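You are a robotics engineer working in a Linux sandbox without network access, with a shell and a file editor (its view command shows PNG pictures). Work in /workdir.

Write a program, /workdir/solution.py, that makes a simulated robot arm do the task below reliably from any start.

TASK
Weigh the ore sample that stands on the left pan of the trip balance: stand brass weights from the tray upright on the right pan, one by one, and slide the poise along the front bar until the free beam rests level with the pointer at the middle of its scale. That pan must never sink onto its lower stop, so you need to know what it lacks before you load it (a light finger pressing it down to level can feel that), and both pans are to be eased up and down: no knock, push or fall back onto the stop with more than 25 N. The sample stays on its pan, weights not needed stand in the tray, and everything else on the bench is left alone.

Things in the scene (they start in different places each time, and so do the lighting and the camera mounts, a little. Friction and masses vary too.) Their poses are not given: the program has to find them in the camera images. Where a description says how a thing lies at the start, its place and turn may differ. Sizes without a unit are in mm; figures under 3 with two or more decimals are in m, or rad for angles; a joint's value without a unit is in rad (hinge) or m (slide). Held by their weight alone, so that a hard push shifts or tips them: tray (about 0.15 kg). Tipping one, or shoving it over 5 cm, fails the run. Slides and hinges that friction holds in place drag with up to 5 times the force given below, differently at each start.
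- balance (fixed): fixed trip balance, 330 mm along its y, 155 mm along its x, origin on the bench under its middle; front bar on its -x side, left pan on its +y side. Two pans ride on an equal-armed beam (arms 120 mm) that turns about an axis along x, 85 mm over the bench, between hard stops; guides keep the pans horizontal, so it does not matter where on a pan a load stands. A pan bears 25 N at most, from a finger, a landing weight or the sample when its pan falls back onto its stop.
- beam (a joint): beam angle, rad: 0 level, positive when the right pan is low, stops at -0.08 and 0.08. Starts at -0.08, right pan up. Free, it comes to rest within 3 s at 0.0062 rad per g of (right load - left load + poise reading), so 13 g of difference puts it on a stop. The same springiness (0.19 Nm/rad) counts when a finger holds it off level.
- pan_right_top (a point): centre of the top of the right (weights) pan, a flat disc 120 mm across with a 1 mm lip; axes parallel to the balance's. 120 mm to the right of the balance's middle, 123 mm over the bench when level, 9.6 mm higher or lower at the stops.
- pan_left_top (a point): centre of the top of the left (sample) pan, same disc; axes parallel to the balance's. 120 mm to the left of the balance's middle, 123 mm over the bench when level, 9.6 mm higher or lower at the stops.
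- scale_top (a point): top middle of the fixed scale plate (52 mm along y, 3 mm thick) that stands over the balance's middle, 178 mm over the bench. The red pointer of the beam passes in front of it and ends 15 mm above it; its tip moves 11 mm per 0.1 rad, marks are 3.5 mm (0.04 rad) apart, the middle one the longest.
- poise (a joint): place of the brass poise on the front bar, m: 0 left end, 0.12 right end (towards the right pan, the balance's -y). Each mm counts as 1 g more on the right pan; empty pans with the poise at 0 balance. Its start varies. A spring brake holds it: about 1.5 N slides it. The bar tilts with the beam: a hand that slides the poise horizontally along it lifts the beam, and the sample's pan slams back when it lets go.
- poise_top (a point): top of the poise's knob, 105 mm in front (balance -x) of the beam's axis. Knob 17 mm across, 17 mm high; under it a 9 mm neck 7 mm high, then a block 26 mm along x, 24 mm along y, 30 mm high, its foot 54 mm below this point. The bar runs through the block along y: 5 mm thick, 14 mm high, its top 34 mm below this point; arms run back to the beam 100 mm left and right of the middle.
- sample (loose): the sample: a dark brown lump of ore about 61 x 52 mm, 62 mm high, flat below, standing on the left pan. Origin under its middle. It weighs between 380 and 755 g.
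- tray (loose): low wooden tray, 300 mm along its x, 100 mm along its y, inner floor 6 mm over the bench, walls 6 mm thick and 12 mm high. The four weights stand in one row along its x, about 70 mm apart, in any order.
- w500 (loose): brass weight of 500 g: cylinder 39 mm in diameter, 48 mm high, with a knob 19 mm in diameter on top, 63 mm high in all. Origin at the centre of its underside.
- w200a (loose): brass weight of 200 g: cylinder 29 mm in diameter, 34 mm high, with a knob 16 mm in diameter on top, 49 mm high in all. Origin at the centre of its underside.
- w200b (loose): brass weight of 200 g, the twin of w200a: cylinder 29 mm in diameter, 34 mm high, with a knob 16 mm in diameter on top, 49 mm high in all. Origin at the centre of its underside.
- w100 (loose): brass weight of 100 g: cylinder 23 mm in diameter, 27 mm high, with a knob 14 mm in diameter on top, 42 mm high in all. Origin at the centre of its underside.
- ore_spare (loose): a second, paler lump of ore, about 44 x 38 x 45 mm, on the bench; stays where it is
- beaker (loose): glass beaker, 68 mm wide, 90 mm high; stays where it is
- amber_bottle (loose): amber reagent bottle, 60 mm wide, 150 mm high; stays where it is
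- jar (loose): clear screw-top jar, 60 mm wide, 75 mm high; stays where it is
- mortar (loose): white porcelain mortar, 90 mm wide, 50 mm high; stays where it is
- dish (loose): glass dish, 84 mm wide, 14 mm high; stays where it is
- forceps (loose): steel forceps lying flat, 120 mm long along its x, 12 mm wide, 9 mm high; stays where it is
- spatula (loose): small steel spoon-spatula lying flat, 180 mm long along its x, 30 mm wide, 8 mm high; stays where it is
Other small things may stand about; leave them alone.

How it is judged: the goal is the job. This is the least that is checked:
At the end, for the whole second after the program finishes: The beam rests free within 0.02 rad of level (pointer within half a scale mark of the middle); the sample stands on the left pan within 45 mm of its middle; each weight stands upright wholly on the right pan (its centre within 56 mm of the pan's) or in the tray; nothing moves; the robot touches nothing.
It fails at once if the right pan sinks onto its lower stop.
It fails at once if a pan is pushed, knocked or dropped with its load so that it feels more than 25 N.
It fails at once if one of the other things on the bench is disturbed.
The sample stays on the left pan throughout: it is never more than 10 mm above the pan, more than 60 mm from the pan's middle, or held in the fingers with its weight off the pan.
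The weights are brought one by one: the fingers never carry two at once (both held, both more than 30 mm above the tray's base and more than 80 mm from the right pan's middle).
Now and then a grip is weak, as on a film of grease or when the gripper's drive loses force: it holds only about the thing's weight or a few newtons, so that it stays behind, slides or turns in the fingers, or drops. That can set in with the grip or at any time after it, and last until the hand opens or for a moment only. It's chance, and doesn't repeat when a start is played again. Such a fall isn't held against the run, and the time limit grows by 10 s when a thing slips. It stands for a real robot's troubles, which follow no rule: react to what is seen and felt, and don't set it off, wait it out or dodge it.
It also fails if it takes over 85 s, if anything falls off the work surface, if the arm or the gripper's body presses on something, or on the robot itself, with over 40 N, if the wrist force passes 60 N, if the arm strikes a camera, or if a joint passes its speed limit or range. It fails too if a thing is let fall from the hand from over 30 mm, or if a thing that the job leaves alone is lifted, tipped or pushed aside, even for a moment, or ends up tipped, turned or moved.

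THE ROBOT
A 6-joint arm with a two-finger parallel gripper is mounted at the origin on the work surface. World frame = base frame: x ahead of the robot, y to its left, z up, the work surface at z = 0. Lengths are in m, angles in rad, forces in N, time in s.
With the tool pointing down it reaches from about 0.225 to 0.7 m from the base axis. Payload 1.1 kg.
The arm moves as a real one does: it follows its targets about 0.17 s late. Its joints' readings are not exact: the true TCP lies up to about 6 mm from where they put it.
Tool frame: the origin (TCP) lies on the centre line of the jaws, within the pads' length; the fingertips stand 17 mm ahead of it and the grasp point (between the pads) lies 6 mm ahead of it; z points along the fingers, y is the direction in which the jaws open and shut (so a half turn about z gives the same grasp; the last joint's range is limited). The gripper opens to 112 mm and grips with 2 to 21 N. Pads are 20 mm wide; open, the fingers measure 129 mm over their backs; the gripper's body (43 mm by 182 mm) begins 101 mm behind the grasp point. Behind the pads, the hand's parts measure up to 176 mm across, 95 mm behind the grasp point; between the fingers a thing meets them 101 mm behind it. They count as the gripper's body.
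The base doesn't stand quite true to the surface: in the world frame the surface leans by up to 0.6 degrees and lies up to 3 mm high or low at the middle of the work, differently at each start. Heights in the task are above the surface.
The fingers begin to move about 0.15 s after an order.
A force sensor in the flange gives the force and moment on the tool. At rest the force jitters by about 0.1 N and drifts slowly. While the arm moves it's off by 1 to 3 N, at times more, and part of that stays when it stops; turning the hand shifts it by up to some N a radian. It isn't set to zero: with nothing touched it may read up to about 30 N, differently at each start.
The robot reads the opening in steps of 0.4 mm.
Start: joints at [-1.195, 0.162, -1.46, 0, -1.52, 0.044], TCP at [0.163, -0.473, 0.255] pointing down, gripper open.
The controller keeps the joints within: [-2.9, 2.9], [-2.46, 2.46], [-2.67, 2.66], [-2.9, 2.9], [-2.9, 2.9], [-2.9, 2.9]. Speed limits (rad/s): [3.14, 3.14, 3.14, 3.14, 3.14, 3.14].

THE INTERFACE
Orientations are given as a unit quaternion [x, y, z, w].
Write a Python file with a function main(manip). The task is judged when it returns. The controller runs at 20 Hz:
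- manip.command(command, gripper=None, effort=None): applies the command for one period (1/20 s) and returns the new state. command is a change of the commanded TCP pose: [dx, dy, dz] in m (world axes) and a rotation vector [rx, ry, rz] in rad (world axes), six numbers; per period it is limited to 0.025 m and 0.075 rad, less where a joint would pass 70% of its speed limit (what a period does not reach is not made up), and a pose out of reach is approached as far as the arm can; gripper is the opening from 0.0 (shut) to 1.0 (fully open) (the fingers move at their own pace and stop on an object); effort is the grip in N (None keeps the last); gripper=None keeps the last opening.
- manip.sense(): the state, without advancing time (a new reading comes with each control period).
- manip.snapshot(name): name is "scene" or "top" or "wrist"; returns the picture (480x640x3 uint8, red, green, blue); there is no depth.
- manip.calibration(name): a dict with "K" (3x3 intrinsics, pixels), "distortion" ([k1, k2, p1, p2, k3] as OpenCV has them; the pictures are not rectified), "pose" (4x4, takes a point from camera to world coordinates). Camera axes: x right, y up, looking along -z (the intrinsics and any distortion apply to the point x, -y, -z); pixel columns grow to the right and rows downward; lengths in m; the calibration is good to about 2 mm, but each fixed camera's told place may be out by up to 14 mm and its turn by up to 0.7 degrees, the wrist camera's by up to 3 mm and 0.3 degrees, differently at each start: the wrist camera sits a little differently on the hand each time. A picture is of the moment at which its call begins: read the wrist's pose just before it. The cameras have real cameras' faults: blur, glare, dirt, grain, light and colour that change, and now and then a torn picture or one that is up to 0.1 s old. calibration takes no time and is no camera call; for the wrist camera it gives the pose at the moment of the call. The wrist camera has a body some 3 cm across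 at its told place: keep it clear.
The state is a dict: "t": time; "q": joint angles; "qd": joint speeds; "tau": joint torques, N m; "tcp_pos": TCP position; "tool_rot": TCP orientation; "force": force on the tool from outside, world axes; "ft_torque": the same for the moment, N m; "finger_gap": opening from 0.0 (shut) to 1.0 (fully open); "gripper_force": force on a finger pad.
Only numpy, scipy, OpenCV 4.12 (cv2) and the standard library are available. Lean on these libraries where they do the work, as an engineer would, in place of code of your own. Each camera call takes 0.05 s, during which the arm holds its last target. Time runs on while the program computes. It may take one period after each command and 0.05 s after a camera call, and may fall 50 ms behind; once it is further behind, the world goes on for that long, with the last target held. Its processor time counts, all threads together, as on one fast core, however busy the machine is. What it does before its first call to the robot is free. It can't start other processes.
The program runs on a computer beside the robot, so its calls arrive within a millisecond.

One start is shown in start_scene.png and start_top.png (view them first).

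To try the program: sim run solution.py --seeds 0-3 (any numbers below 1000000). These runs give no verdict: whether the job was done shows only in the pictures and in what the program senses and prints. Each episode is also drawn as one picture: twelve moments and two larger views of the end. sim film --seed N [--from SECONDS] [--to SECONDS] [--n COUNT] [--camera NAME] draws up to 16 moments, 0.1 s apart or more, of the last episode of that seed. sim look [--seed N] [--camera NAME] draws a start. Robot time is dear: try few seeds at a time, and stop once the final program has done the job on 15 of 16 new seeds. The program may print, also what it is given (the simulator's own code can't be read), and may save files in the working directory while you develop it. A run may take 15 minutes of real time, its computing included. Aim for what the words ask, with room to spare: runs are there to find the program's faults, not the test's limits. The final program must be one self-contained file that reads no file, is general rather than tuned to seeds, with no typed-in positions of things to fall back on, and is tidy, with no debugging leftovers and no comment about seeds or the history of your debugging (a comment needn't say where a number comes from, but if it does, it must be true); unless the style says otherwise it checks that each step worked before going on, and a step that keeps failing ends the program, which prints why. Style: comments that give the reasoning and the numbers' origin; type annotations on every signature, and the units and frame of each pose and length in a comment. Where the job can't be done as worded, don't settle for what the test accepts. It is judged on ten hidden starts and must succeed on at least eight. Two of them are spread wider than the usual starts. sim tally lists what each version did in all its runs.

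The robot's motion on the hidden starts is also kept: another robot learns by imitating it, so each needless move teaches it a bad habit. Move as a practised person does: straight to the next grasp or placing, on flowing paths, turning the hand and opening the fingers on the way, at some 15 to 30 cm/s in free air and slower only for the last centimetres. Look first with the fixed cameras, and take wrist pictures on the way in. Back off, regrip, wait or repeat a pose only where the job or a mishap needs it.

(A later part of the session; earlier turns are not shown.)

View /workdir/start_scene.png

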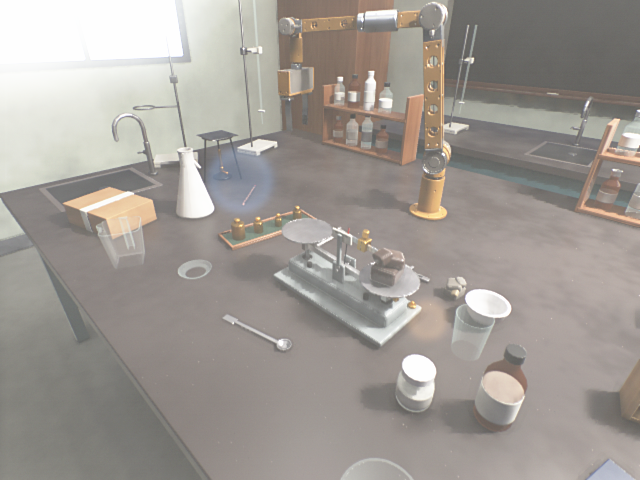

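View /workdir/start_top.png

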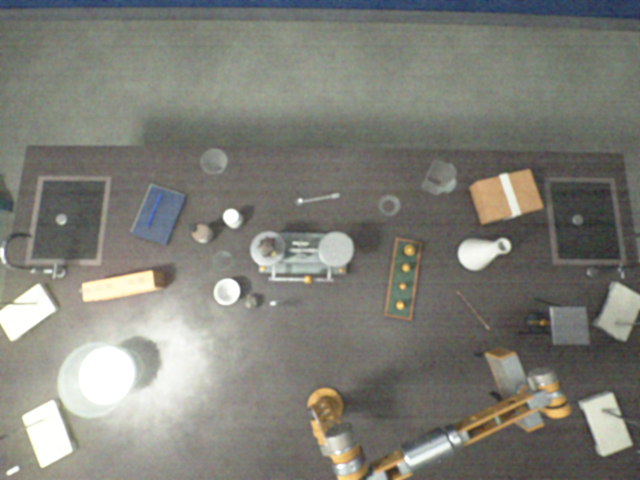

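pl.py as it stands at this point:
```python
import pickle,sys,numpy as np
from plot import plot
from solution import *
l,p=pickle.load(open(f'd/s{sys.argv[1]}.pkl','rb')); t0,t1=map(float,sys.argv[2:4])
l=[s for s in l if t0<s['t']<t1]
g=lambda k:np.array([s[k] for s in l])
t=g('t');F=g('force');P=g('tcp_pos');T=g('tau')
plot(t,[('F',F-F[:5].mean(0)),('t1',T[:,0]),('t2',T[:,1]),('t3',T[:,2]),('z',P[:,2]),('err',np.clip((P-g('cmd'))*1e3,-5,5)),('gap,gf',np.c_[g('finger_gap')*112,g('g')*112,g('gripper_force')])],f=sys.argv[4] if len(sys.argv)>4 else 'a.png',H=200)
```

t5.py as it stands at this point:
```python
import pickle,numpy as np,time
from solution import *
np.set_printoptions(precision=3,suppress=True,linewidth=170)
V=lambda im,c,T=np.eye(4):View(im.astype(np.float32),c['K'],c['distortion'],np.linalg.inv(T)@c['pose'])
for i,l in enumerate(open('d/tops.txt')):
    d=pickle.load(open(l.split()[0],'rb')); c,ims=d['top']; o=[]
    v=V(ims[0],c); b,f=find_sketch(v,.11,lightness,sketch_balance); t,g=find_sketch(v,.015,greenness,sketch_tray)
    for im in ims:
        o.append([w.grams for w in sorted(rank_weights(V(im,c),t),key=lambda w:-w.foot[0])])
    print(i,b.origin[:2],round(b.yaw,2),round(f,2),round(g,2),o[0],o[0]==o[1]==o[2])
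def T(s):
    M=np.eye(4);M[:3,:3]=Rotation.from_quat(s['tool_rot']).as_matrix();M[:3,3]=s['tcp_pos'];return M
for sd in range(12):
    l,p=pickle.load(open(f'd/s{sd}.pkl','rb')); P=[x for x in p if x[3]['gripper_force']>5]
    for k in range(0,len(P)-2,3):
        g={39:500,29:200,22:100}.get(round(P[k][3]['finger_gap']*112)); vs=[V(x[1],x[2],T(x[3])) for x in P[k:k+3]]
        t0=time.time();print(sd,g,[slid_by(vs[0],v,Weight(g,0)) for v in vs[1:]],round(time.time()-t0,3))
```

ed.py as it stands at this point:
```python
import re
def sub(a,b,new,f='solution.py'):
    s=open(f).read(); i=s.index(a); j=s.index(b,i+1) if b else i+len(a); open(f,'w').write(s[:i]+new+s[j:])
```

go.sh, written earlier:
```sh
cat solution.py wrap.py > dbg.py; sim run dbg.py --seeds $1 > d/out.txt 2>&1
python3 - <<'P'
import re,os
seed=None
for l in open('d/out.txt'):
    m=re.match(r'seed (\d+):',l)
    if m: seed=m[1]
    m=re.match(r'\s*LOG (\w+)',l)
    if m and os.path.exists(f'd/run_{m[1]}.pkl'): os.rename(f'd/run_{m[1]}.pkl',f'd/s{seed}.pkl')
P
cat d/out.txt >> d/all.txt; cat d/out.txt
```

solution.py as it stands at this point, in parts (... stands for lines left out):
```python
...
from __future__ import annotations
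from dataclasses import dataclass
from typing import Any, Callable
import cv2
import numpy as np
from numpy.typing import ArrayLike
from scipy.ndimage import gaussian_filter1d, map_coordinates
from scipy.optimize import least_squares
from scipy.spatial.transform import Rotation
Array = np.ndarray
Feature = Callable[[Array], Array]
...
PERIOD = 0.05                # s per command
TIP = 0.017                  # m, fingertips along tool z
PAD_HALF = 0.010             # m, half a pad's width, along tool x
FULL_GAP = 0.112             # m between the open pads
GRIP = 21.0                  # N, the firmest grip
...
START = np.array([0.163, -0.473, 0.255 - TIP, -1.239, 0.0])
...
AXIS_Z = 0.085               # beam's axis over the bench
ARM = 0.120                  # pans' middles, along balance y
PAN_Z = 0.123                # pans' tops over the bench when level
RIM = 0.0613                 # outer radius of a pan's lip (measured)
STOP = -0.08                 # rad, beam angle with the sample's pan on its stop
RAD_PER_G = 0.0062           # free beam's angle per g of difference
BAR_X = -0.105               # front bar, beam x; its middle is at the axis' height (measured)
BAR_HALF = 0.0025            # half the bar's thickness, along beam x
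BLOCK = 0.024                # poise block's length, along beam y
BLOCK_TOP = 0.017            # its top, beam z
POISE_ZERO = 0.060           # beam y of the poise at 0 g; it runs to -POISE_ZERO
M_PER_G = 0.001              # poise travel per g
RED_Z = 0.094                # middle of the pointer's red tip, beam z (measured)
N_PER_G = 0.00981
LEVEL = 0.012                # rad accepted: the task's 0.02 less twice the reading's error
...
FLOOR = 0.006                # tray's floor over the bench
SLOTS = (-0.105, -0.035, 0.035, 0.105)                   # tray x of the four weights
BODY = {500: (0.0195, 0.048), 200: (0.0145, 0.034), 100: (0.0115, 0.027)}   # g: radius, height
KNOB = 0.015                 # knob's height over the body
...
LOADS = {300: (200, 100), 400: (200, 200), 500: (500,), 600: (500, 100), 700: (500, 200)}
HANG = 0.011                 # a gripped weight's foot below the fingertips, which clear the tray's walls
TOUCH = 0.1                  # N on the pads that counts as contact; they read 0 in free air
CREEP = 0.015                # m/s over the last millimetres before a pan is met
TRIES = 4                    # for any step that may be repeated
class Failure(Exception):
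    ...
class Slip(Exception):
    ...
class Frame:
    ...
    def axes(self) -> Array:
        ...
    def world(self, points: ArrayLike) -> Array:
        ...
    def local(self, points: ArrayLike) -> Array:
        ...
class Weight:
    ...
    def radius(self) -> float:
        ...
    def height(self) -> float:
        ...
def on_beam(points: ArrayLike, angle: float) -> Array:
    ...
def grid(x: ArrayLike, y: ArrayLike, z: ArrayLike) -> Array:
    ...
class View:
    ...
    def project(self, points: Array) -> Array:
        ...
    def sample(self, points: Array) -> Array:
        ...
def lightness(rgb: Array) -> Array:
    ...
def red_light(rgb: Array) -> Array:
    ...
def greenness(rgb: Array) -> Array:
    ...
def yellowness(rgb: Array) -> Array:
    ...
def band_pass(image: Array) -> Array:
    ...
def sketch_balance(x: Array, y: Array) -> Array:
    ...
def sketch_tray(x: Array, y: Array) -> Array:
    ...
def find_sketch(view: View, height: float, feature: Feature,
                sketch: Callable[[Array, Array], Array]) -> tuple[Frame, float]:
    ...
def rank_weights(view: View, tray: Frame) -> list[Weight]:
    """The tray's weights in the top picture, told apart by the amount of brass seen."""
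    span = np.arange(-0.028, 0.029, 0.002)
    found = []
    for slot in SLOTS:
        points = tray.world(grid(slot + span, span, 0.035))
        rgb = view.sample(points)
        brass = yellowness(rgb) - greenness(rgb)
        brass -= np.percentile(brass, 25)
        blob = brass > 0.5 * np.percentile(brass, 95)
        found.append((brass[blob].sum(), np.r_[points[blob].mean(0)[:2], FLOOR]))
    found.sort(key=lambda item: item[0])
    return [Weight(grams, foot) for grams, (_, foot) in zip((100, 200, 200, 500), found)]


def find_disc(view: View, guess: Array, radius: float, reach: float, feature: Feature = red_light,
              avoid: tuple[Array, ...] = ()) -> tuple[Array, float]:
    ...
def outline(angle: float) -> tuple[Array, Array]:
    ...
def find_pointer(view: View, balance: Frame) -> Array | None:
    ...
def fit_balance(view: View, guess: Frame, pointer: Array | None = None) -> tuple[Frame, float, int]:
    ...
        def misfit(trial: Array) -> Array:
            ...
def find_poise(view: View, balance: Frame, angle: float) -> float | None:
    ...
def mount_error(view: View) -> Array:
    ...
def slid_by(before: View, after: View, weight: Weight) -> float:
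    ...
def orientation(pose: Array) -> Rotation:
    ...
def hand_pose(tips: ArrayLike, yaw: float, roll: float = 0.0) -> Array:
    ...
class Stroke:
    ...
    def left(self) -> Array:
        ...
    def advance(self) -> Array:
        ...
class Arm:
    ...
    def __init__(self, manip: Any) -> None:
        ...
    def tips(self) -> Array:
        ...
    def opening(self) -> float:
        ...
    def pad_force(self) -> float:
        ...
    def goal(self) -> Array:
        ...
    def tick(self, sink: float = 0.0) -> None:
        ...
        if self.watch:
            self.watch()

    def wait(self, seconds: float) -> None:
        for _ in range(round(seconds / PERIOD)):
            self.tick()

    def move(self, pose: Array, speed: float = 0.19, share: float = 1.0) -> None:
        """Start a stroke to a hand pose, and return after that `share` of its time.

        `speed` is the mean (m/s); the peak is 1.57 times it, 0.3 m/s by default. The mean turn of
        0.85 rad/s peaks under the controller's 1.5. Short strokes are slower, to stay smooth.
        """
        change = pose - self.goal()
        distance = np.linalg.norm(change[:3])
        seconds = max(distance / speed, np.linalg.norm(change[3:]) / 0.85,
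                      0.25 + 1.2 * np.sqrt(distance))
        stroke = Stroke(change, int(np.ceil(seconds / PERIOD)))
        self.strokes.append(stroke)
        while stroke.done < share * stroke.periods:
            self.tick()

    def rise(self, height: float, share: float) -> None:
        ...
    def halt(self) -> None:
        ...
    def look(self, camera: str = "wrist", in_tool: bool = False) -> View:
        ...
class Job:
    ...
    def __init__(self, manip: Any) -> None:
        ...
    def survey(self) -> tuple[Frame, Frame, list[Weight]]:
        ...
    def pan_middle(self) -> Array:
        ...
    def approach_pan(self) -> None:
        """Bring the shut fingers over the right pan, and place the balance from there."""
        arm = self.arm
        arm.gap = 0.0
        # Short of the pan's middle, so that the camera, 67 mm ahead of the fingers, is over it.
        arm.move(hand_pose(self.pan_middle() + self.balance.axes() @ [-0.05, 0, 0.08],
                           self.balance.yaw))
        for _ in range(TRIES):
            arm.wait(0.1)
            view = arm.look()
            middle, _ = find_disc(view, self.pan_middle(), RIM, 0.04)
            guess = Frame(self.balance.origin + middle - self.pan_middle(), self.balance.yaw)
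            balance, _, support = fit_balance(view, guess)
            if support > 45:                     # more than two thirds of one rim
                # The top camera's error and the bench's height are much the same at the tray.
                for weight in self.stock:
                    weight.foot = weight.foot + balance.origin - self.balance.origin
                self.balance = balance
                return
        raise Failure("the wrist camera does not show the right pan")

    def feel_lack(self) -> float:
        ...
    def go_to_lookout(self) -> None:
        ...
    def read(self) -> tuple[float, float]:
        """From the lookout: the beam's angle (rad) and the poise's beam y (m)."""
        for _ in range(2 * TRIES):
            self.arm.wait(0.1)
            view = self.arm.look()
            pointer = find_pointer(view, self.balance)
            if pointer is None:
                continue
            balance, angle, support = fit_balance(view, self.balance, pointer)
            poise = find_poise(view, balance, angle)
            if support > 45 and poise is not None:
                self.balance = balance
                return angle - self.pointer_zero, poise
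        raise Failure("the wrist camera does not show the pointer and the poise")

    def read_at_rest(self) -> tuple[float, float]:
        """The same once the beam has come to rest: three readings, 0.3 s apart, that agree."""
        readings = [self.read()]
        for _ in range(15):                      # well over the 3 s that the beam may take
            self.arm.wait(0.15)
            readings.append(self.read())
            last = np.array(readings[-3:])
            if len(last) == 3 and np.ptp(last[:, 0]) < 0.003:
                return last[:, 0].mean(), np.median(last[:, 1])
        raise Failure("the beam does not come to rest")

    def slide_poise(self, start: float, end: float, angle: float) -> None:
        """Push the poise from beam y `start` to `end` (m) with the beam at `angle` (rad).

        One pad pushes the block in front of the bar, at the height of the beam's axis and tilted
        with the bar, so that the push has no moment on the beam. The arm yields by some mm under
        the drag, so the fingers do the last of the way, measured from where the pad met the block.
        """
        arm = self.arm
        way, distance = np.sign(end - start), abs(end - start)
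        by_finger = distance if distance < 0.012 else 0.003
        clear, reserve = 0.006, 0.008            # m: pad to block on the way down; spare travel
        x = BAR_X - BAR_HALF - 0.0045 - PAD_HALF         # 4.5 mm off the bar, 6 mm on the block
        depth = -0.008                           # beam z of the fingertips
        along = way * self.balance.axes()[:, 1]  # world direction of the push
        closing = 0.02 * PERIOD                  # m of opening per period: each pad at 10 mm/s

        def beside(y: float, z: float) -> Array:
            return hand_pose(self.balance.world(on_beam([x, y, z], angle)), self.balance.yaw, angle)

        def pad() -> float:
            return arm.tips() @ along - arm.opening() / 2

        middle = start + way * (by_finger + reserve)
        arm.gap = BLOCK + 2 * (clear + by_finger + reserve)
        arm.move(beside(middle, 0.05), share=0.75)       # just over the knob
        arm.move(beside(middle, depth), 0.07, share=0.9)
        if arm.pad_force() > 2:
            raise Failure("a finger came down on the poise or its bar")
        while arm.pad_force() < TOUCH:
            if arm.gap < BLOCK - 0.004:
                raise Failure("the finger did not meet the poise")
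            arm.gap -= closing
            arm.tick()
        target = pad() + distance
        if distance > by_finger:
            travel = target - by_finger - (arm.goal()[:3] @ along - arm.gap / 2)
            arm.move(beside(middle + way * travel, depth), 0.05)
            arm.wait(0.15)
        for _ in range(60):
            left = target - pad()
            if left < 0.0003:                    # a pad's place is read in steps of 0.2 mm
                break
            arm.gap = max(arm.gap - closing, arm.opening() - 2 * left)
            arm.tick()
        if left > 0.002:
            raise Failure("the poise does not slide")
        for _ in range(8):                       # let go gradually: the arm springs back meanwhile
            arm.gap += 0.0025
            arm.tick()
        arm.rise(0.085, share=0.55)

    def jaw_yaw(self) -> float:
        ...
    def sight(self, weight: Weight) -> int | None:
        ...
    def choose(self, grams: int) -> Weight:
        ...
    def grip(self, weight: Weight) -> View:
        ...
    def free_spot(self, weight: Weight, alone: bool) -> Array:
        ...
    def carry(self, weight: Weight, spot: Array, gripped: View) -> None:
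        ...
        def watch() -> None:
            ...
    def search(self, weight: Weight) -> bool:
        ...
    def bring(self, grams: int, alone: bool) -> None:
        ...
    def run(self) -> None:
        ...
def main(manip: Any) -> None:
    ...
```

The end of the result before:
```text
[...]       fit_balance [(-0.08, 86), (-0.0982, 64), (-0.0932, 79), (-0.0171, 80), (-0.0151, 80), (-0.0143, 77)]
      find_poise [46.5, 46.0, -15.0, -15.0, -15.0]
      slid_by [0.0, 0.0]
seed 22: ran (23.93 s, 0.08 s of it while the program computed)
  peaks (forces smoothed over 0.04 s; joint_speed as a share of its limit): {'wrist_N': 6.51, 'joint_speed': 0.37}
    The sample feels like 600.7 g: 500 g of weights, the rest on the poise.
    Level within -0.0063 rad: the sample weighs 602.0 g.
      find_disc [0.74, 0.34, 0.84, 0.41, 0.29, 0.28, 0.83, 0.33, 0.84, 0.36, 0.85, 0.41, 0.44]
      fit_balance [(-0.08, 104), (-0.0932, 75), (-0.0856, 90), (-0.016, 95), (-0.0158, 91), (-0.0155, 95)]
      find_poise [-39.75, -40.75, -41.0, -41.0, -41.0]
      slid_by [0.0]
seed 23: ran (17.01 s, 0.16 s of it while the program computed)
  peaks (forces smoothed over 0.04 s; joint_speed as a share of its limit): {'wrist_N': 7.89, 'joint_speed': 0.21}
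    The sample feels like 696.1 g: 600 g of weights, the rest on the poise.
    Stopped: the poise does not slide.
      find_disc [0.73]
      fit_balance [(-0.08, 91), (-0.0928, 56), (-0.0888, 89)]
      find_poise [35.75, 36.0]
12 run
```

```bash
cd /workdir; python3 pl.py 23 8 17 b.png; python3 -c "
import pickle,numpy as np,cv2
from solution import *
l,p=pickle.load(open('d/s22.pkl','rb'))
n,im,c,s=p[3]; v=View(im.astype(np.float32),c['K'],c['distortion'],c['pose']); t,g=find_sketch(v,.015,greenness,sketch_tray); print(t,g,rank_weights(v,t))
a=cv2.resize(im[210:330,350:470,::-1],(480,480),interpolation=cv2.INTER_CUBIC)
d=pickle.load(open(open('d/tops.txt').readlines()[22].split()[0],'rb')); b=cv2.resize(d['top'][1][0][210:330,350:470,::-1],(480,480),interpolation=cv2.INTER_CUBIC)
l,q=pickle.load(open('d/s23.pkl','rb'))
cv2.imwrite('a.png',np.vstack([np.hstack([a,b,p[7][1][...,::-1]]),np.hstack([q[5][1][...,::-1],q[6][1][...,::-1],a[:,:320]*0])]))
"; sim film --seed 23 --from 9.5 --to 16 --n 8 --camera wrist
```

View /workdir/a.png

View /workdir/b.png

```text
Frame(origin=array([ 0.452, -0.292,  0.   ]), yaw=np.float64(0.12000000000000077)) 0.7458306 [Weight(grams=100, foot=array([ 0.34809274, -0.31057253,  0.006     ])), Weight(grams=200, foot=array([ 0.48255199, -0.28621344,  0.006     ])), Weight(grams=200, foot=array([ 0.42059614, -0.29589962,  0.006     ])), Weight(grams=500, foot=array([ 0.5545927 , -0.27529291,  0.006     ]))]
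picture: /workdir/pics/part_2_23.png
```

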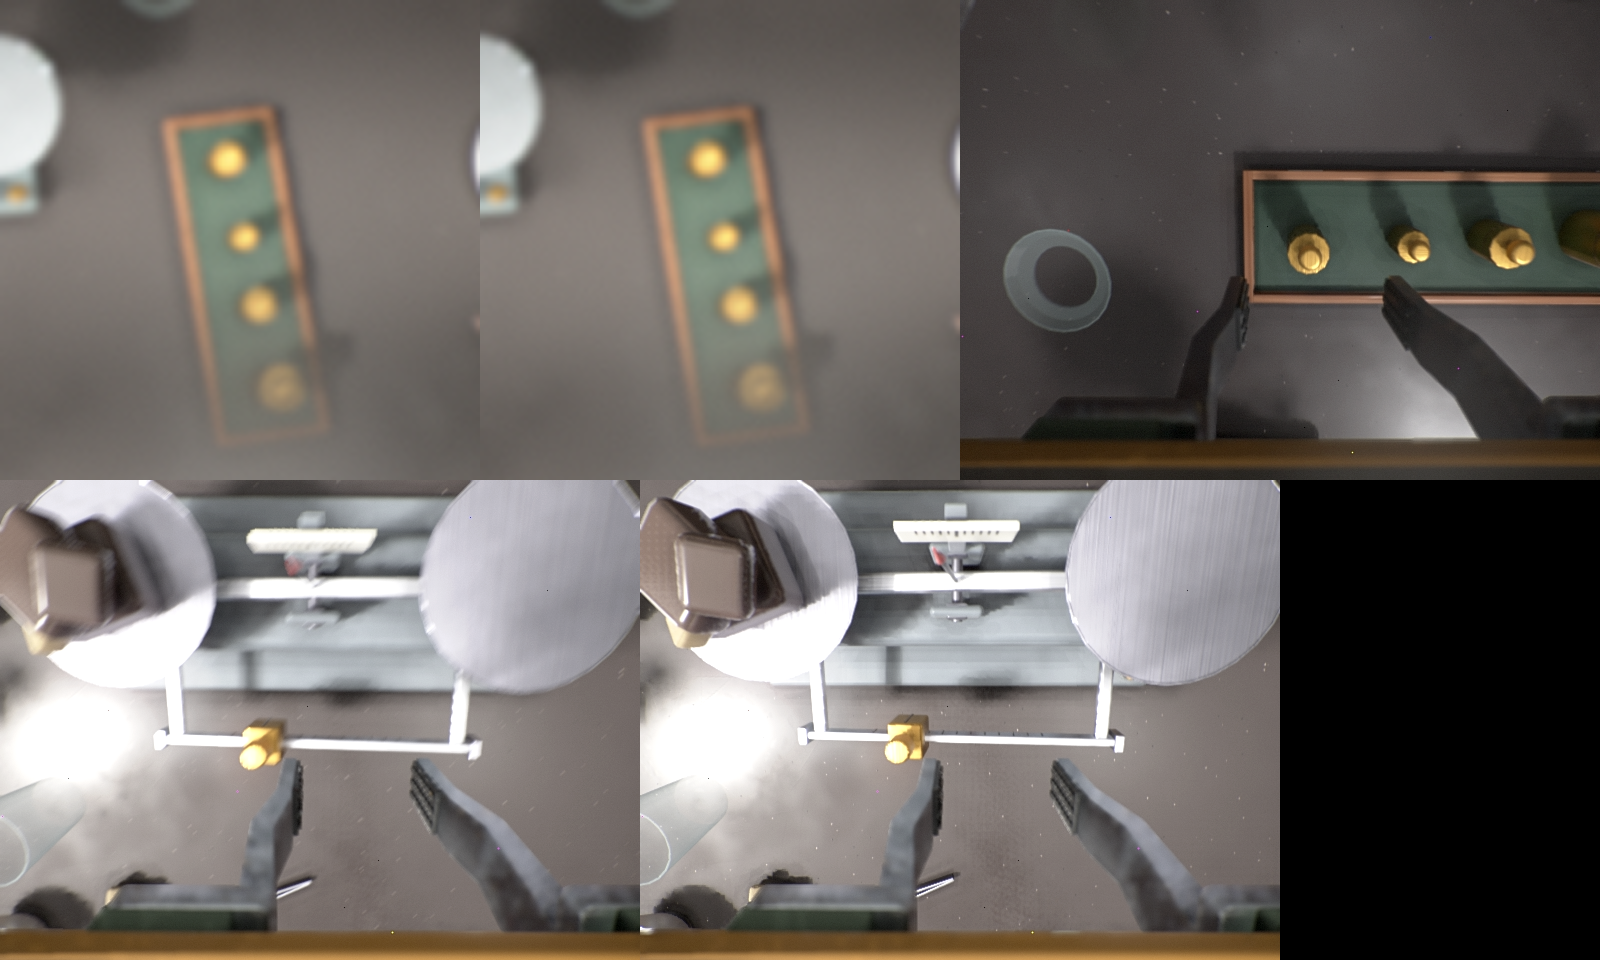

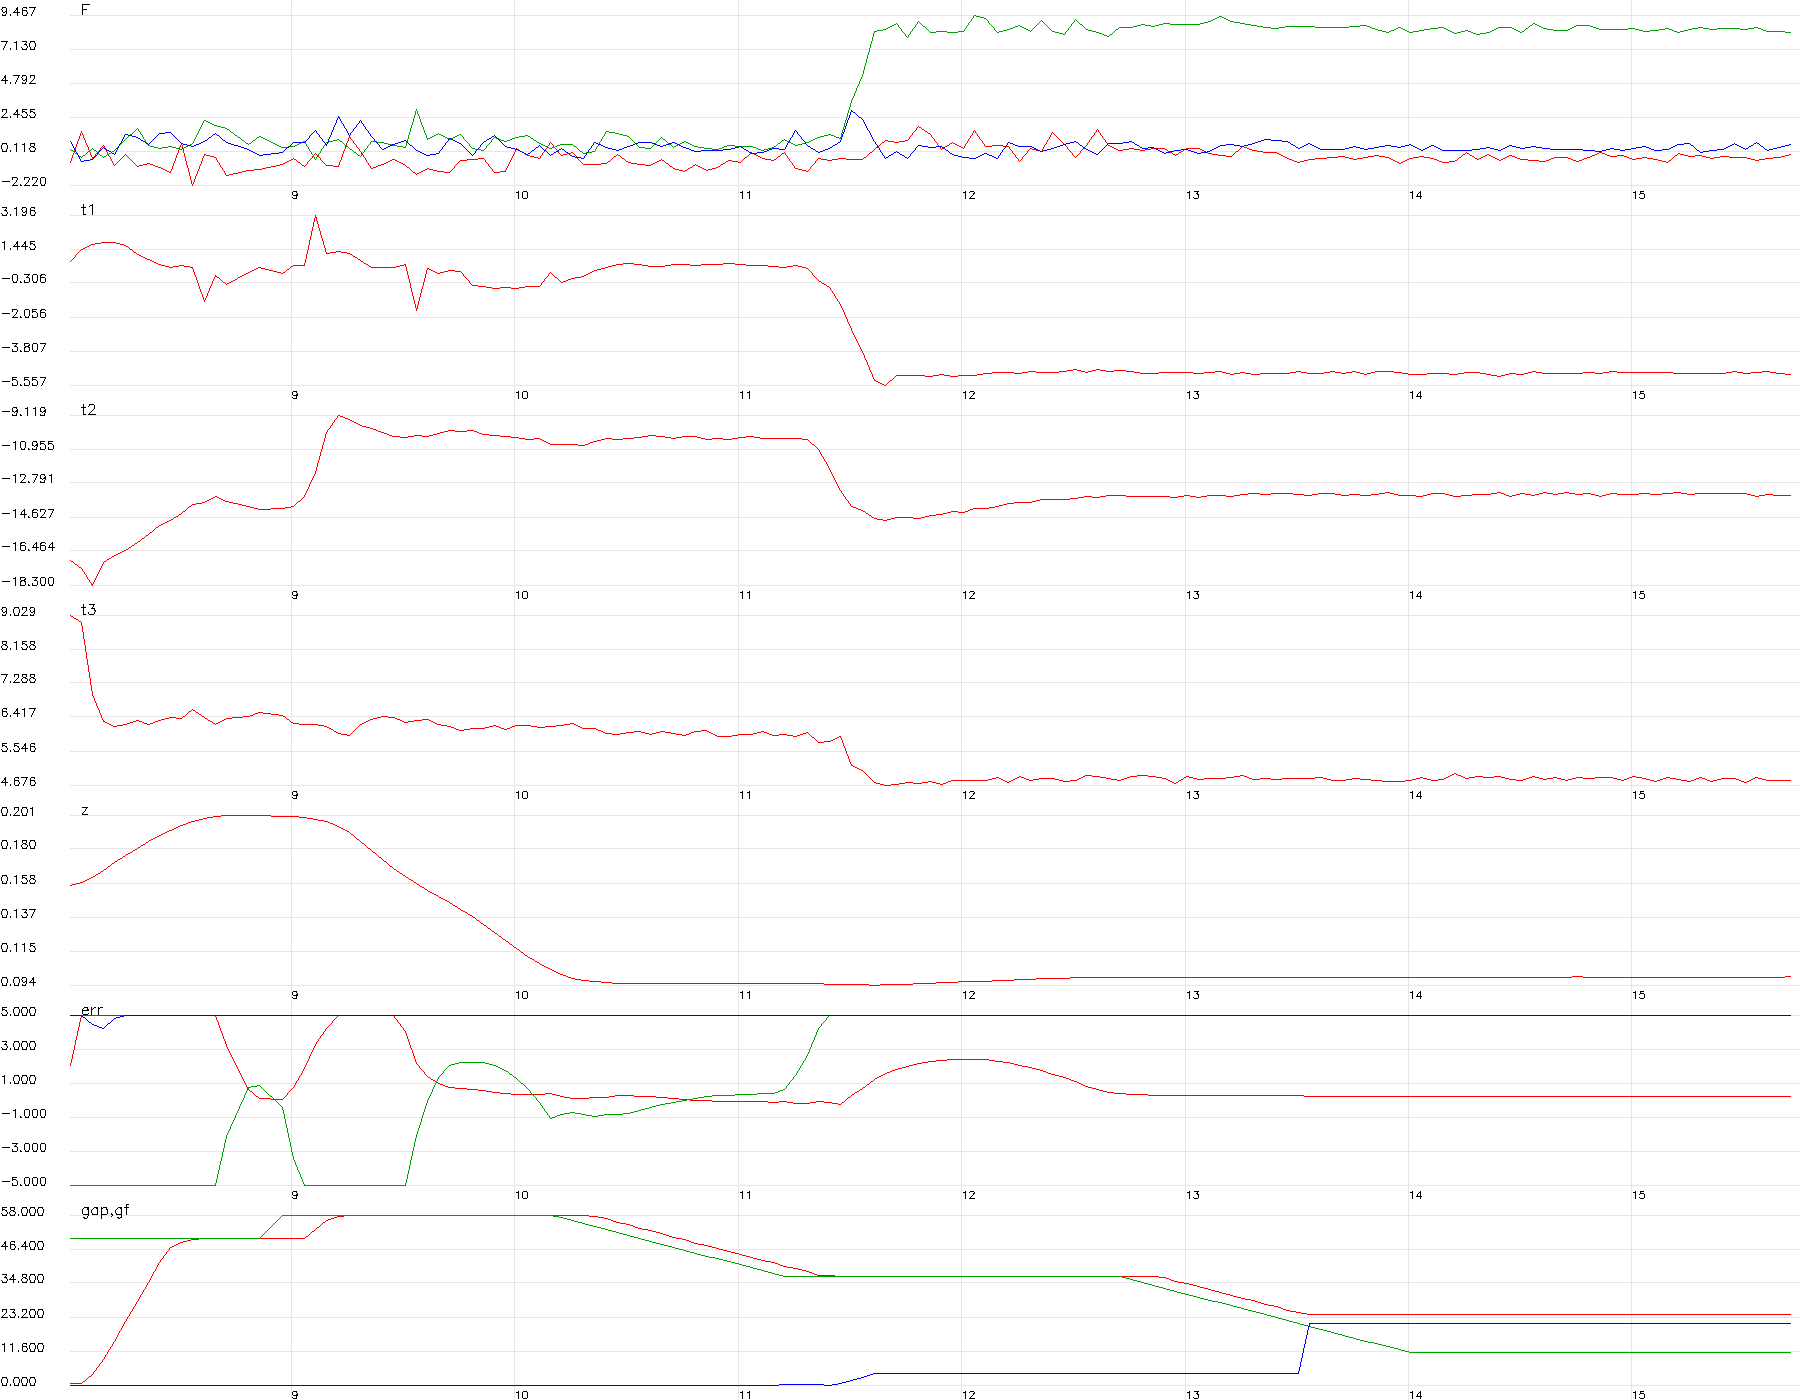

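```bash
cd /workdir; python3 t5.py | head -30 > d/r0.txt; python3 - <<'E'
from ed import sub
sub('told apart by the amount of brass seen.',None,'told apart by their area, which glare leaves alone.')
sub('np.percentile(brass, 95)',None,'np.percentile(brass, 98)')
sub('(brass[blob].sum(), ',None,'(blob.sum(), ')
sub('    def move(self',None,'''    def settle(self) -> None:
        """Let the arm catch up. Below 0.03 rad/s, a picture 0.1 s old is off by under 2 mm."""
        for _ in range(12):
            self.tick()
            if abs(self.state["qd"]).max() < 0.03:
                return

    def move(self''')
sub('''            arm.wait(0.1)
            view = arm.look()
            middle''',None,'''            arm.settle()
            view = arm.look()
            middle''')
sub('''            self.arm.wait(0.1)
            view''',None,'''            self.arm.settle()
            view''')
sub('self.arm.wait(0.15)',None,'self.arm.wait(0.2)')
sub('distance < 0.012 else',None,'distance < 0.008 else')
sub('clear, reserve = 0.006, 0.008            # m: pad to block on the way down; spare travel',None,'''clear = 0.006                            # m from pad to block on the way down
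        reserve = 0.012                          # m more for the fingers: 7.5 N bends the arm 9 mm''')
sub('''            travel = target''',None,'''            arm.gap = BLOCK + 2 * (by_finger + reserve)
            travel = target''')
sub('if left > 0.002:',None,'if left > 0.004:                         # less is safe to leave for the trimming')
sub('''            left = target - pad()
            if left < 0.0003:                    # a pad's place is read in steps of 0.2 mm''',None,'''            left = target - pad()
            if left < 0.0003 or arm.pad_force() > GRIP / 2:      # there, or shut on the block''')
sub('''        for _ in range(8):                       # let go''',None,'''        arm.gap = arm.opening()
        for _ in range(8):                       # let go''')
E
python3 t5.py | head -30 | diff - d/r0.txt; sh go.sh 22-33 | grep -v -E "LOG|drawn|printed" | cut -c1-200
```

```text
23c23
< 22 [0.576 0.068] 0.04 0.42 0.75 [200, 100, 200, 500] True
---
> 22 [0.576 0.068] 0.04 0.42 0.75 [500, 200, 200, 100] True
seed 22: ran (20.68 s, 0.08 s of it while the program computed)
  peaks (forces smoothed over 0.04 s; joint_speed as a share of its limit): {'wrist_N': 6.51, 'joint_speed': 0.37}
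    The sample feels like 601.3 g: 500 g of weights, the rest on the poise.
    Level within -0.0089 rad: the sample weighs 602.4 g.
      find_disc [0.74, 0.85, 0.43, 0.43]
      fit_balance [(-0.08, 102), (-0.086, 84), (-0.0862, 86), (-0.015, 91), (-0.0151, 91), (-0.015, 88)]
      find_poise [-40.75, -40.75, -41.0, -41.0, -41.25]
      slid_by [0.0]
seed 23: ran (37.3 s, 0.1 s of it while the program computed)
  peaks (forces smoothed over 0.04 s; joint_speed as a share of its limit): {'wrist_N': 8.67, 'joint_speed': 0.35}
    The sample feels like 695.4 g: 600 g of weights, the rest on the poise.
    The grip on the 100 g weight is weak: gripping anew.
    Level within -0.0049 rad: the sample weighs 699.0 g.
      find_disc [0.73, 0.78, 0.35, 0.32, 0.24, 0.24, 0.76]
      fit_balance [(-0.08, 91), (-0.0884, 88), (-0.0886, 88), (-0.0137, 89), (-0.0133, 93), (-0.013, 94)]
      find_poise [36.5, 36.5, -38.0, -38.25, -38.25]
      slid_by [0.0, 0.0]
seed 24: ran (35.33 s, 0.12 s of it while the program computed)
  peaks (forces smoothed over 0.04 s; joint_speed as a share of its limit): {'wrist_N': 7.51, 'joint_speed': 0.37}
    The sample feels like 719.2 g: 700 g of weights, the rest on the poise.
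    Level within -0.0071 rad: the sample weighs 722.4 g.
      find_disc [0.69, 0.7, 0.35, 0.26, 0.32, 0.73, 0.35]
      fit_balance [(-0.08, 101), (-0.0781, 85), (-0.0767, 84), (-0.0051, 87), (-0.0035, 89), (-0.0048, 88)]
      find_poise [53.75, 53.75, 38.75, 38.75, 38.75]
      slid_by [0.003, 0.0]
seed 25: ran (33.92 s, 0.17 s of it while the program computed)
  peaks (forces smoothed over 0.04 s; joint_speed as a share of its limit): {'wrist_N': 4.91, 'joint_speed': 0.35}
    The sample feels like 448.7 g: 400 g of weights, the rest on the poise.
    Level within -0.0062 rad: the sample weighs 449.8 g.
      find_disc [0.72, 0.35, 0.83, 0.51, 0.33, 0.84, 0.49]
      fit_balance [(-0.08, 103), (-0.0868, 94), (-0.0858, 91), (-0.0119, 97), (-0.0131, 93), (-0.0127, 96)]
      find_poise [-34.75, -34.5, 11.25, 11.25, 11.25]
      slid_by [0.0, 0.001]
seed 26: ran (25.63 s, 0.13 s of it while the program computed)
  peaks (forces smoothed over 0.04 s; joint_speed as a share of its limit): {'wrist_N': 6.75, 'joint_speed': 0.37}
    The sample feels like 552.7 g: 500 g of weights, the rest on the poise.
    Level within -0.0039 rad: the sample weighs 552.9 g.
      find_disc [0.67, 0.8, 0.43, 0.38]
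      fit_balance [(-0.08, 106), (-0.0866, 99), (-0.0868, 100), (-0.0102, 107), (-0.0107, 106), (-0.0109, 104)]
      find_poise [39.0, 39.0, 7.5, 7.75, 7.75]
      slid_by [0.0]
seed 27: ran (23.83 s, 0.13 s of it while the program computed)
  peaks (forces smoothed over 0.04 s; joint_speed as a share of its limit): {'wrist_N': 6.69, 'joint_speed': 0.38}
    The sample feels like 542.0 g: 500 g of weights, the rest on the poise.
    Level within -0.0040 rad: the sample weighs 542.6 g.
      find_disc [0.78, 0.73, 0.32, 0.34]
      fit_balance [(-0.08, 119), (-0.0827, 94), (-0.0824, 91), (-0.007, 100), (-0.0065, 94), (-0.0061, 93)]
      find_poise [36.75, 36.5, 17.75, 18.0, 18.0]
      slid_by [0.0]
seed 28: ran (36.51 s, 0.21 s of it while the program computed)
  peaks (forces smoothed over 0.04 s; joint_speed as a share of its limit): {'wrist_N': 7.7, 'joint_speed': 0.34}
    The sample feels like 719.0 g: 700 g of weights, the rest on the poise.
    Level within -0.0039 rad: the sample weighs 718.9 g.
      find_disc [0.74, 0.6, 0.35, 0.35, 0.21, 0.65, 0.27]
      fit_balance [(-0.08, 119), (-0.0874, 84), (-0.0868, 84), (-0.0113, 85), (-0.0108, 86), (-0.0106, 86)]
      find_poise [-55.0, -55.0, 41.75, 41.75, 41.75]
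      slid_by [0.0, 0.001]
seed 29: ran (23.2 s, 0.2 s of it while the program computed)
  peaks (forces smoothed over 0.04 s; joint_speed as a share of its limit): {'wrist_N': 6.57, 'joint_speed': 0.36}
    The sample feels like 520.8 g: 500 g of weights, the rest on the poise.
    Level within -0.0053 rad: the sample weighs 522.1 g.
      find_disc [0.76, 0.84, 0.43, 0.35]
      fit_balance [(-0.08, 102), (-0.0905, 90), (-0.0918, 97), (-0.0157, 94), (-0.0166, 95), (-0.0171, 95)]
      find_poise [15.0, 15.5, 38.75, 39.25, 38.5]
      slid_by [0.0]
seed 30: ran (33.12 s, 0.17 s of it while the program computed)
  peaks (forces smoothed over 0.04 s; joint_speed as a share of its limit): {'wrist_N': 8.24, 'joint_speed': 0.37}
    The sample feels like 448.0 g: 400 g of weights, the rest on the poise.
    Level within -0.0077 rad: the sample weighs 448.2 g.
      find_disc [0.76, 0.23, 0.86, 0.5, 0.36, 0.8, 0.48]
      fit_balance [(-0.08, 104), (-0.0854, 105), (-0.0843, 102), (-0.012, 105), (-0.0124, 106), (-0.0133, 105)]
      find_poise [45.75, 45.5, 13.0, 13.0, 13.0]
      slid_by [0.0, 0.0]
seed 31: ran (34.85 s, 0.2 s of it while the program computed)
  peaks (forces smoothed over 0.04 s; joint_speed as a share of its limit): {'wrist_N': 6.99, 'joint_speed': 0.36}
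    The sample feels like 701.2 g: 600 g of weights, the rest on the poise.
    Level within -0.0026 rad: the sample weighs 703.2 g.
      find_disc [0.69, 0.75, 0.42, 0.38, 0.27, 0.34, 0.75]
      fit_balance [(-0.08, 107), (-0.086, 93), (-0.0862, 91), (-0.0088, 89), (-0.0088, 87), (-0.0087, 88)]
      find_poise [38.25, 38.5, -42.75, -42.75, -42.75]
      slid_by [0.0, 0.0]
seed 32: ran (26.77 s, 0.12 s of it while the program computed)
  peaks (forces smoothed over 0.04 s; joint_speed as a share of its limit): {'wrist_N': 6.4, 'joint_speed': 0.36}
    The sample feels like 515.6 g: 500 g of weights, the rest on the poise.
    Level within -0.0084 rad: the sample weighs 516.9 g.
      find_disc [0.7, 0.81, 0.46, 0.46]
      fit_balance [(-0.08, 116), (-0.0847, 88), (-0.0846, 89), (-0.0137, 95), (-0.013, 93), (-0.0127, 93)]
      find_poise [-20.75, -20.75, 44.75, 44.5, 44.5]
      slid_by [0.0]
seed 33: ran (30.6 s, 0.15 s of it while the program computed)
  peaks (forces smoothed over 0.04 s; joint_speed as a share of its limit): {'wrist_N': 7.03, 'joint_speed': 0.33}
    The sample feels like 691.3 g: 600 g of weights, the rest on the poise.
    Level within -0.0024 rad: the sample weighs 692.1 g.
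      find_disc [0.71, 0.84, 0.44, 0.39, 0.31, 0.27, 0.85]
      fit_balance [(-0.08, 107), (-0.0871, 81), (-0.0883, 82), (-0.0101, 88), (-0.0103, 82), (-0.0098, 85)]
      find_poise [-5.0, -5.0, -31.75, -32.0, -31.75]
      slid_by [0.0, 0.0]
12 run
```

```bash
cd /workdir; cat > t6.py <<'E'
import pickle,numpy as np,sys
from solution import *
np.set_printoptions(precision=4,suppress=True,linewidth=170)
V=lambda im,c:View(im.astype(np.float32),c['K'],c['distortion'],c['pose'])
def plate(v,b):
    y=np.arange(-.035,.035,.0001); g=lightness(v.sample(b.world(grid(np.linspace(.011,.013,4),y,.178)))).mean(0); r=gaussian_filter1d(g,4,order=1)
    m=y[abs(y)<.004]; l=m[np.argmax(np.interp(m-.026,y,r))]; h=m[np.argmin(np.interp(m+.026,y,r))]; return (l+h)/2,h-l
O=[];R=[]
for sd in map(int,sys.argv[1:]):
    l,p=pickle.load(open(f'd/s{sd}.pkl','rb'))
    b,_=find_sketch(V(*p[3][1:3]),.11,lightness,sketch_balance); v=V(*p[4][1:3]); g=b.world([0,-.12,.1326]); m,_=find_disc(v,g,RIM,.04); b=fit_balance(v,Frame(b.origin+m-g,b.yaw))[0]
    r=[]
    for k in (6,-1):
        v=V(*p[k][1:3]); t=find_pointer(v,b); b,a,n=fit_balance(v,b,t); c,w=plate(v,b)
        r+=[a,-(b.local(t)[1]-c)/RED_Z,w]
    print(sd,np.array(r)); R.append(r)
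    im=v.sample(b.world(grid(np.arange(.022,-.012,-.0001),np.arange(.03,-.03,-.0001),.178))).astype(np.uint8)[...,::-1].copy(); O.append(im)
print(np.mean(R,0),np.std(R,0))
cv2.imwrite('a.png',np.vstack([np.hstack(O[i:i+3]) for i in range(0,len(O)//3*3,3)]))
E
python3 t6.py $(seq 22 33); python3 t6.py 0 1 2 3 4 5 6 9 10 >/dev/null 2>&1;  python3 t6.py $(seq 22 33) >/dev/null
```

View /workdir/a.png

```text
22 [-0.0863 -0.0816  0.0009 -0.0148 -0.0093  0.001 ]
23 [-0.0883 -0.0796  0.0014 -0.0131 -0.0059  0.0011]
24 [-0.0768 -0.0795  0.0013 -0.0049 -0.0076  0.0015]
25 [-0.0857 -0.0789  0.0008 -0.0126 -0.0099  0.0007]
26 [-0.0864 -0.0806  0.0008 -0.0108 -0.0069  0.0009]
27 [-0.0824 -0.0829  0.0011 -0.0061 -0.0071  0.001 ]
28 [-0.087  -0.0848  0.001  -0.0107 -0.0084  0.0008]
29 [-0.0917 -0.0827  0.0014 -0.0171 -0.0087  0.0009]
30 [-0.0842 -0.0769  0.0011 -0.0134 -0.0081  0.0011]
31 [-0.0863 -0.0824  0.0009 -0.0087 -0.0053  0.0008]
32 [-0.0844 -0.0811  0.001  -0.0126 -0.0109  0.0009]
33 [-0.0879 -0.0802  0.0008 -0.0099 -0.005   0.0007]
[-0.0856 -0.0809  0.001  -0.0112 -0.0078  0.001 ] [0.0035 0.002  0.0002 0.0033 0.0017 0.0002]
```

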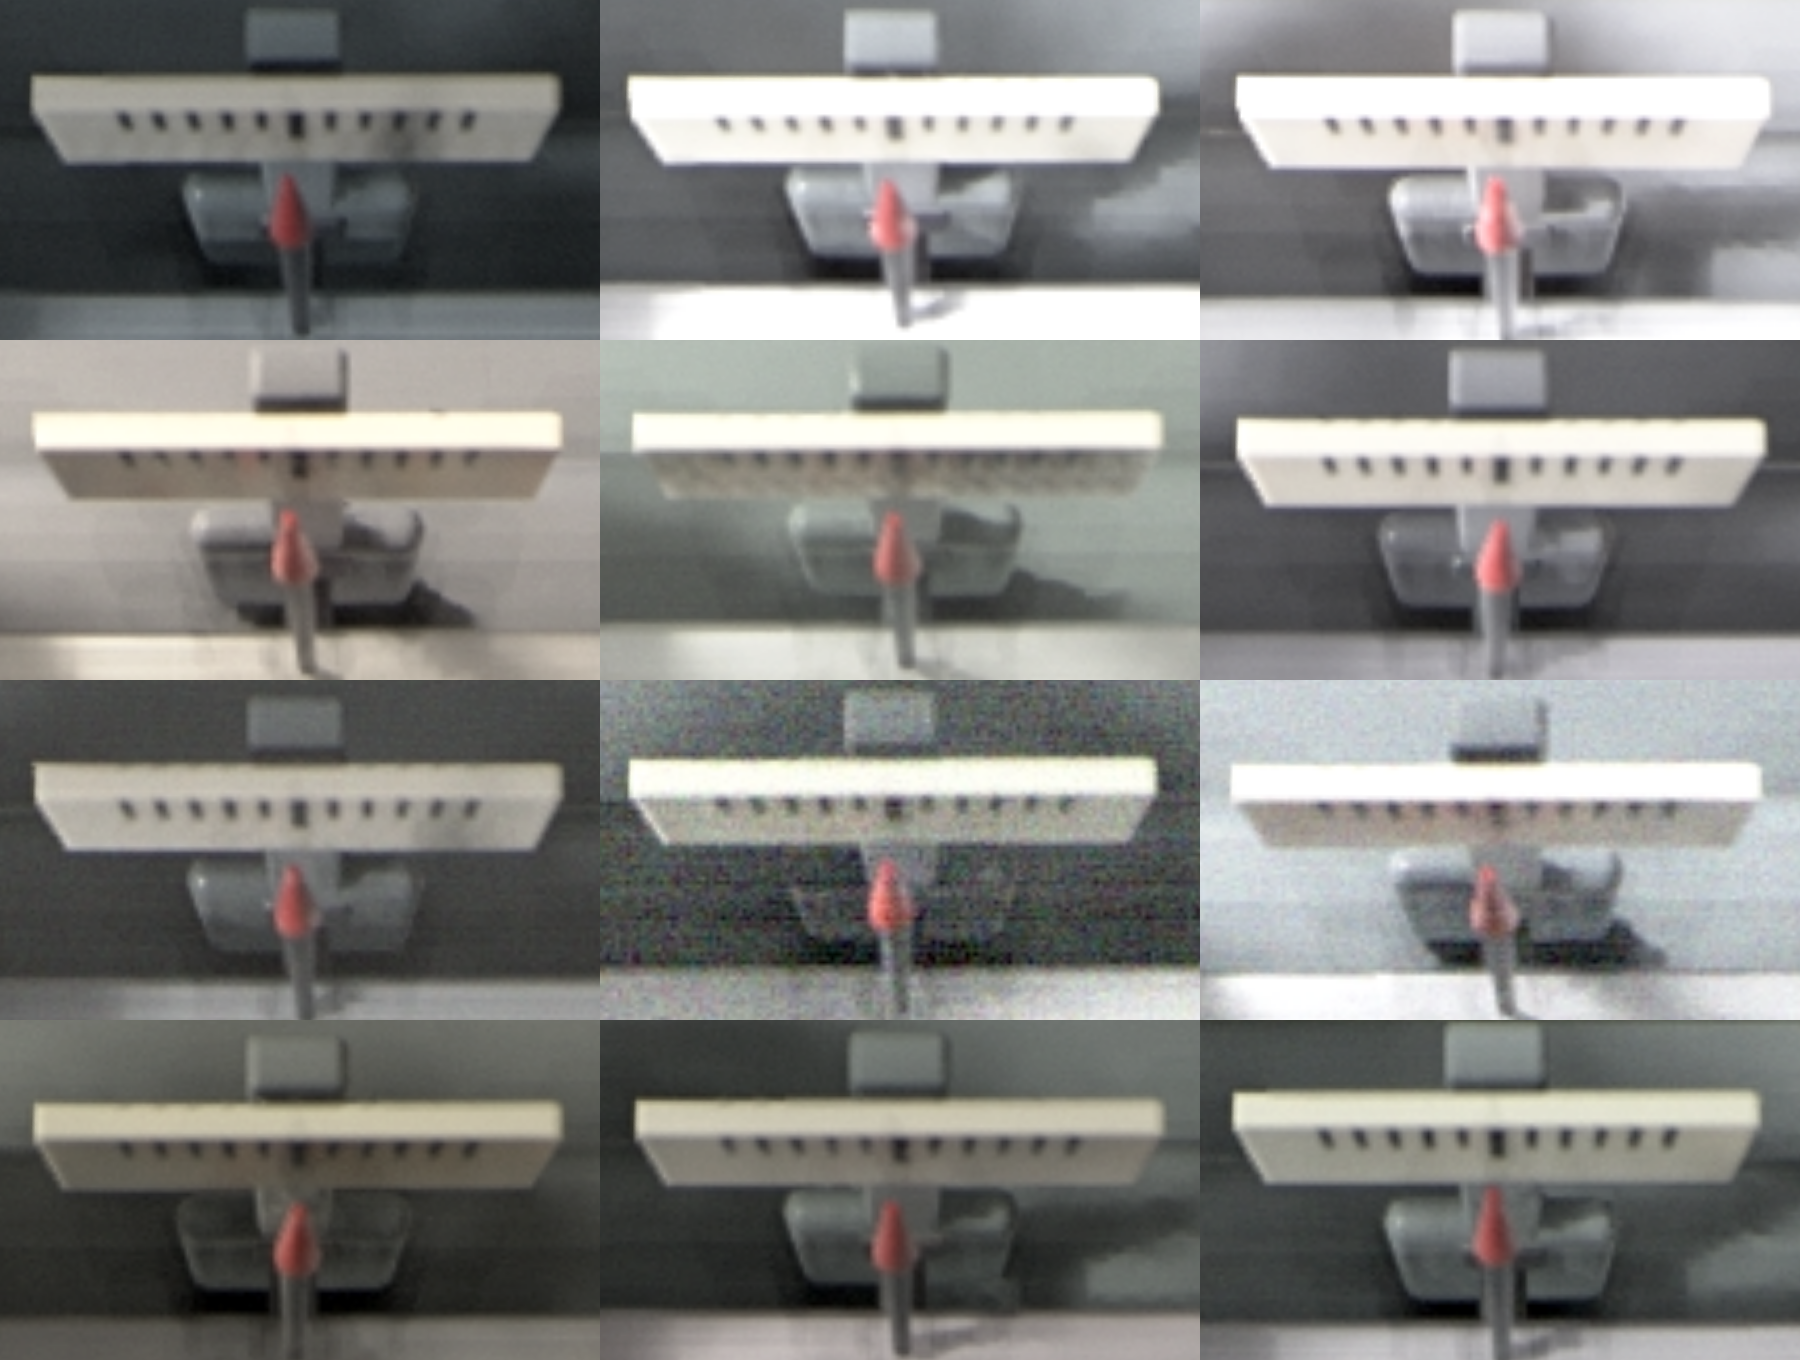

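```bash
cd /workdir; python3 -c "
import pickle,numpy as np
np.set_printoptions(precision=1,suppress=True,linewidth=250)
for sd in (23,24,31,28,26,30):
  l,p=pickle.load(open(f'd/s{sd}.pkl','rb'))
  g=np.array([s['gripper_force'] for s in l]); i=np.argmax(g>.1); z=np.array([s['tcp_pos'][2] for s in l])
  print(sd,l[i]['tcp_pos'][:2]*1e3, np.mean([s['force'] for s in l[i+10:i+25]],0)-np.mean([s['force'] for s in l[i-10:i]],0));print(2*g[i-1:i+40]/.00981); print((z[i]-z[i-1:i+40])*1e3)
"
```

```text
23 [613.6 -45.7] [-3.2 -1.   6.9]
[  0.  146.3 350.9 548.5 684.8 686.  664.4 673.6 677.8 687.  685.6 683.4 683.3 683.9 684.3 685.1 683.8 673.  667.9 667.9 670.3 671.1 671.6 671.8 671.9 671.5 671.9 671.5 672.1 672.  663.3 664.3 640.9 656.  661.6 656.  655.6 646.6 644.2 646.5 647.1]
[-0.2  0.   0.   0.1  0.1  0.5  1.1  1.6  2.1  2.6  3.2  4.   4.7  5.5  6.2  7.   7.7  8.4  8.9  9.2  9.4  9.4  9.5  9.5  9.5  9.5  9.5  9.5  9.5  9.5  9.5  9.4  9.1  8.5  7.8  7.2  6.5  5.9  5.1  4.1  3.1]
24 [622.8 -50.1] [-2.2 -0.4  6.9]
[  0.   54.7 239.7 327.4 499.5 699.  727.3 700.5 703.2 710.3 720.4 717.9 716.7 717.5 719.2 720.8 722.1 721.8 711.9 707.  708.4 710.6 711.7 712.3 712.4 712.5 712.6 712.7 712.4 712.9 710.  706.5 699.7 682.9 698.3 699.3 696.  694.7 687.5 680.9 680.1]
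[-0.5  0.   0.   0.1  0.1  0.1  0.4  0.9  1.5  1.9  2.5  3.1  3.8  4.6  5.3  6.1  6.8  7.6  8.2  8.8  9.   9.2  9.2  9.3  9.3  9.3  9.3  9.3  9.3  9.3  9.3  9.3  9.1  8.8  8.2  7.5  6.9  6.3  5.6  4.9  4. ]
31 [618.3 -55. ] [-1.5  0.6  6.1]
[  0.8 230.3 335.  469.8 667.1 697.3 669.7 673.6 691.3 687.9 685.4 685.8 687.3 688.3 689.2 690.  689.7 680.  674.8 675.6 677.4 678.4 679.  679.2 679.4 679.5 679.5 679.1 679.6 675.1 674.7 671.4 657.3 662.7 665.5 664.9 663.5 657.1 651.  651.2 652.2]
[-0.1  0.   0.   0.1  0.1  0.3  0.9  1.4  1.9  2.6  3.3  4.   4.8  5.5  6.3  7.   7.8  8.5  9.   9.2  9.4  9.5  9.5  9.5  9.5  9.5  9.5  9.5  9.5  9.5  9.5  9.4  9.1  8.6  8.   7.4  6.7  6.1  5.4  4.5  3.5]
28 [609.3 -54.3] [-0.9  0.4  5.7]
[  0.  250.3 267.  390.6 521.7 631.4 597.5 601.8 607.7 608.4 608.9 610.  610.8 612.1 613.2 614.6 613.9 604.  598.7 600.2 602.3 603.2 604.1 603.9 604.  604.2 604.4 604.3 604.5 599.8 600.  600.6 580.2 584.6 590.1 588.8 587.1 580.3 573.9 574.2 573.7]
[-0.2  0.   0.   0.   0.1  0.2  0.8  1.4  2.   2.7  3.5  4.2  4.9  5.7  6.4  7.2  7.9  8.6  9.1  9.4  9.5  9.6  9.7  9.7  9.7  9.7  9.7  9.7  9.7  9.7  9.6  9.5  9.4  8.9  8.3  7.7  7.1  6.4  5.7  4.8  3.9]
26 [546.2   1.8] [-2.5 -0.9  5.5]
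[  0.  210.5 382.6 547.8 541.3 533.9 537.1 539.6 540.7 541.5 542.2 542.5 543.2 544.  543.2 532.9 528.9 529.7 530.9 531.4 531.6 531.7 531.8 531.8 531.8 531.6 531.7 530.2 525.5 526.4 502.1 515.9 521.1 507.3 501.  502.3 504.6 504.8 504.4 504.  199.9]
[-0.2  0.   0.   0.1  0.5  1.3  2.   2.7  3.4  4.2  4.9  5.6  6.4  7.1  7.9  8.6  9.1  9.4  9.5  9.6  9.6  9.6  9.7  9.7  9.7  9.7  9.7  9.7  9.6  9.5  9.3  8.7  8.   7.3  6.5  5.4  4.2  3.1  1.9  0.8  0. ]
30 [647.6 -80.3] [-0.3 -0.4  4.8]
[  0.  370.8 221.1 333.5 437.4 451.5 440.6 453.9 453.3 452.5 450.9 450.3 448.3 439.6 433.2 431.8 431.9 433.  433.9 434.3 434.6 434.6 434.7 434.2 434.5 434.8 426.7 413.6 402.  417.9 419.3 416.7 403.1 399.3 402.  405.  406.5 599.6 165.  130.8   4.7]
[-0.7  0.  -0.   0.   0.1  0.5  1.3  2.2  3.3  4.5  5.7  6.8  7.9  8.8  9.5  9.9 10.2 10.2 10.3 10.3 10.3 10.3 10.3 10.3 10.3 10.3 10.3 10.1  9.5  8.5  7.6  6.8  5.9  4.8  3.5  2.1  0.7  0.1 -0.  -0.1 -0.2]
```

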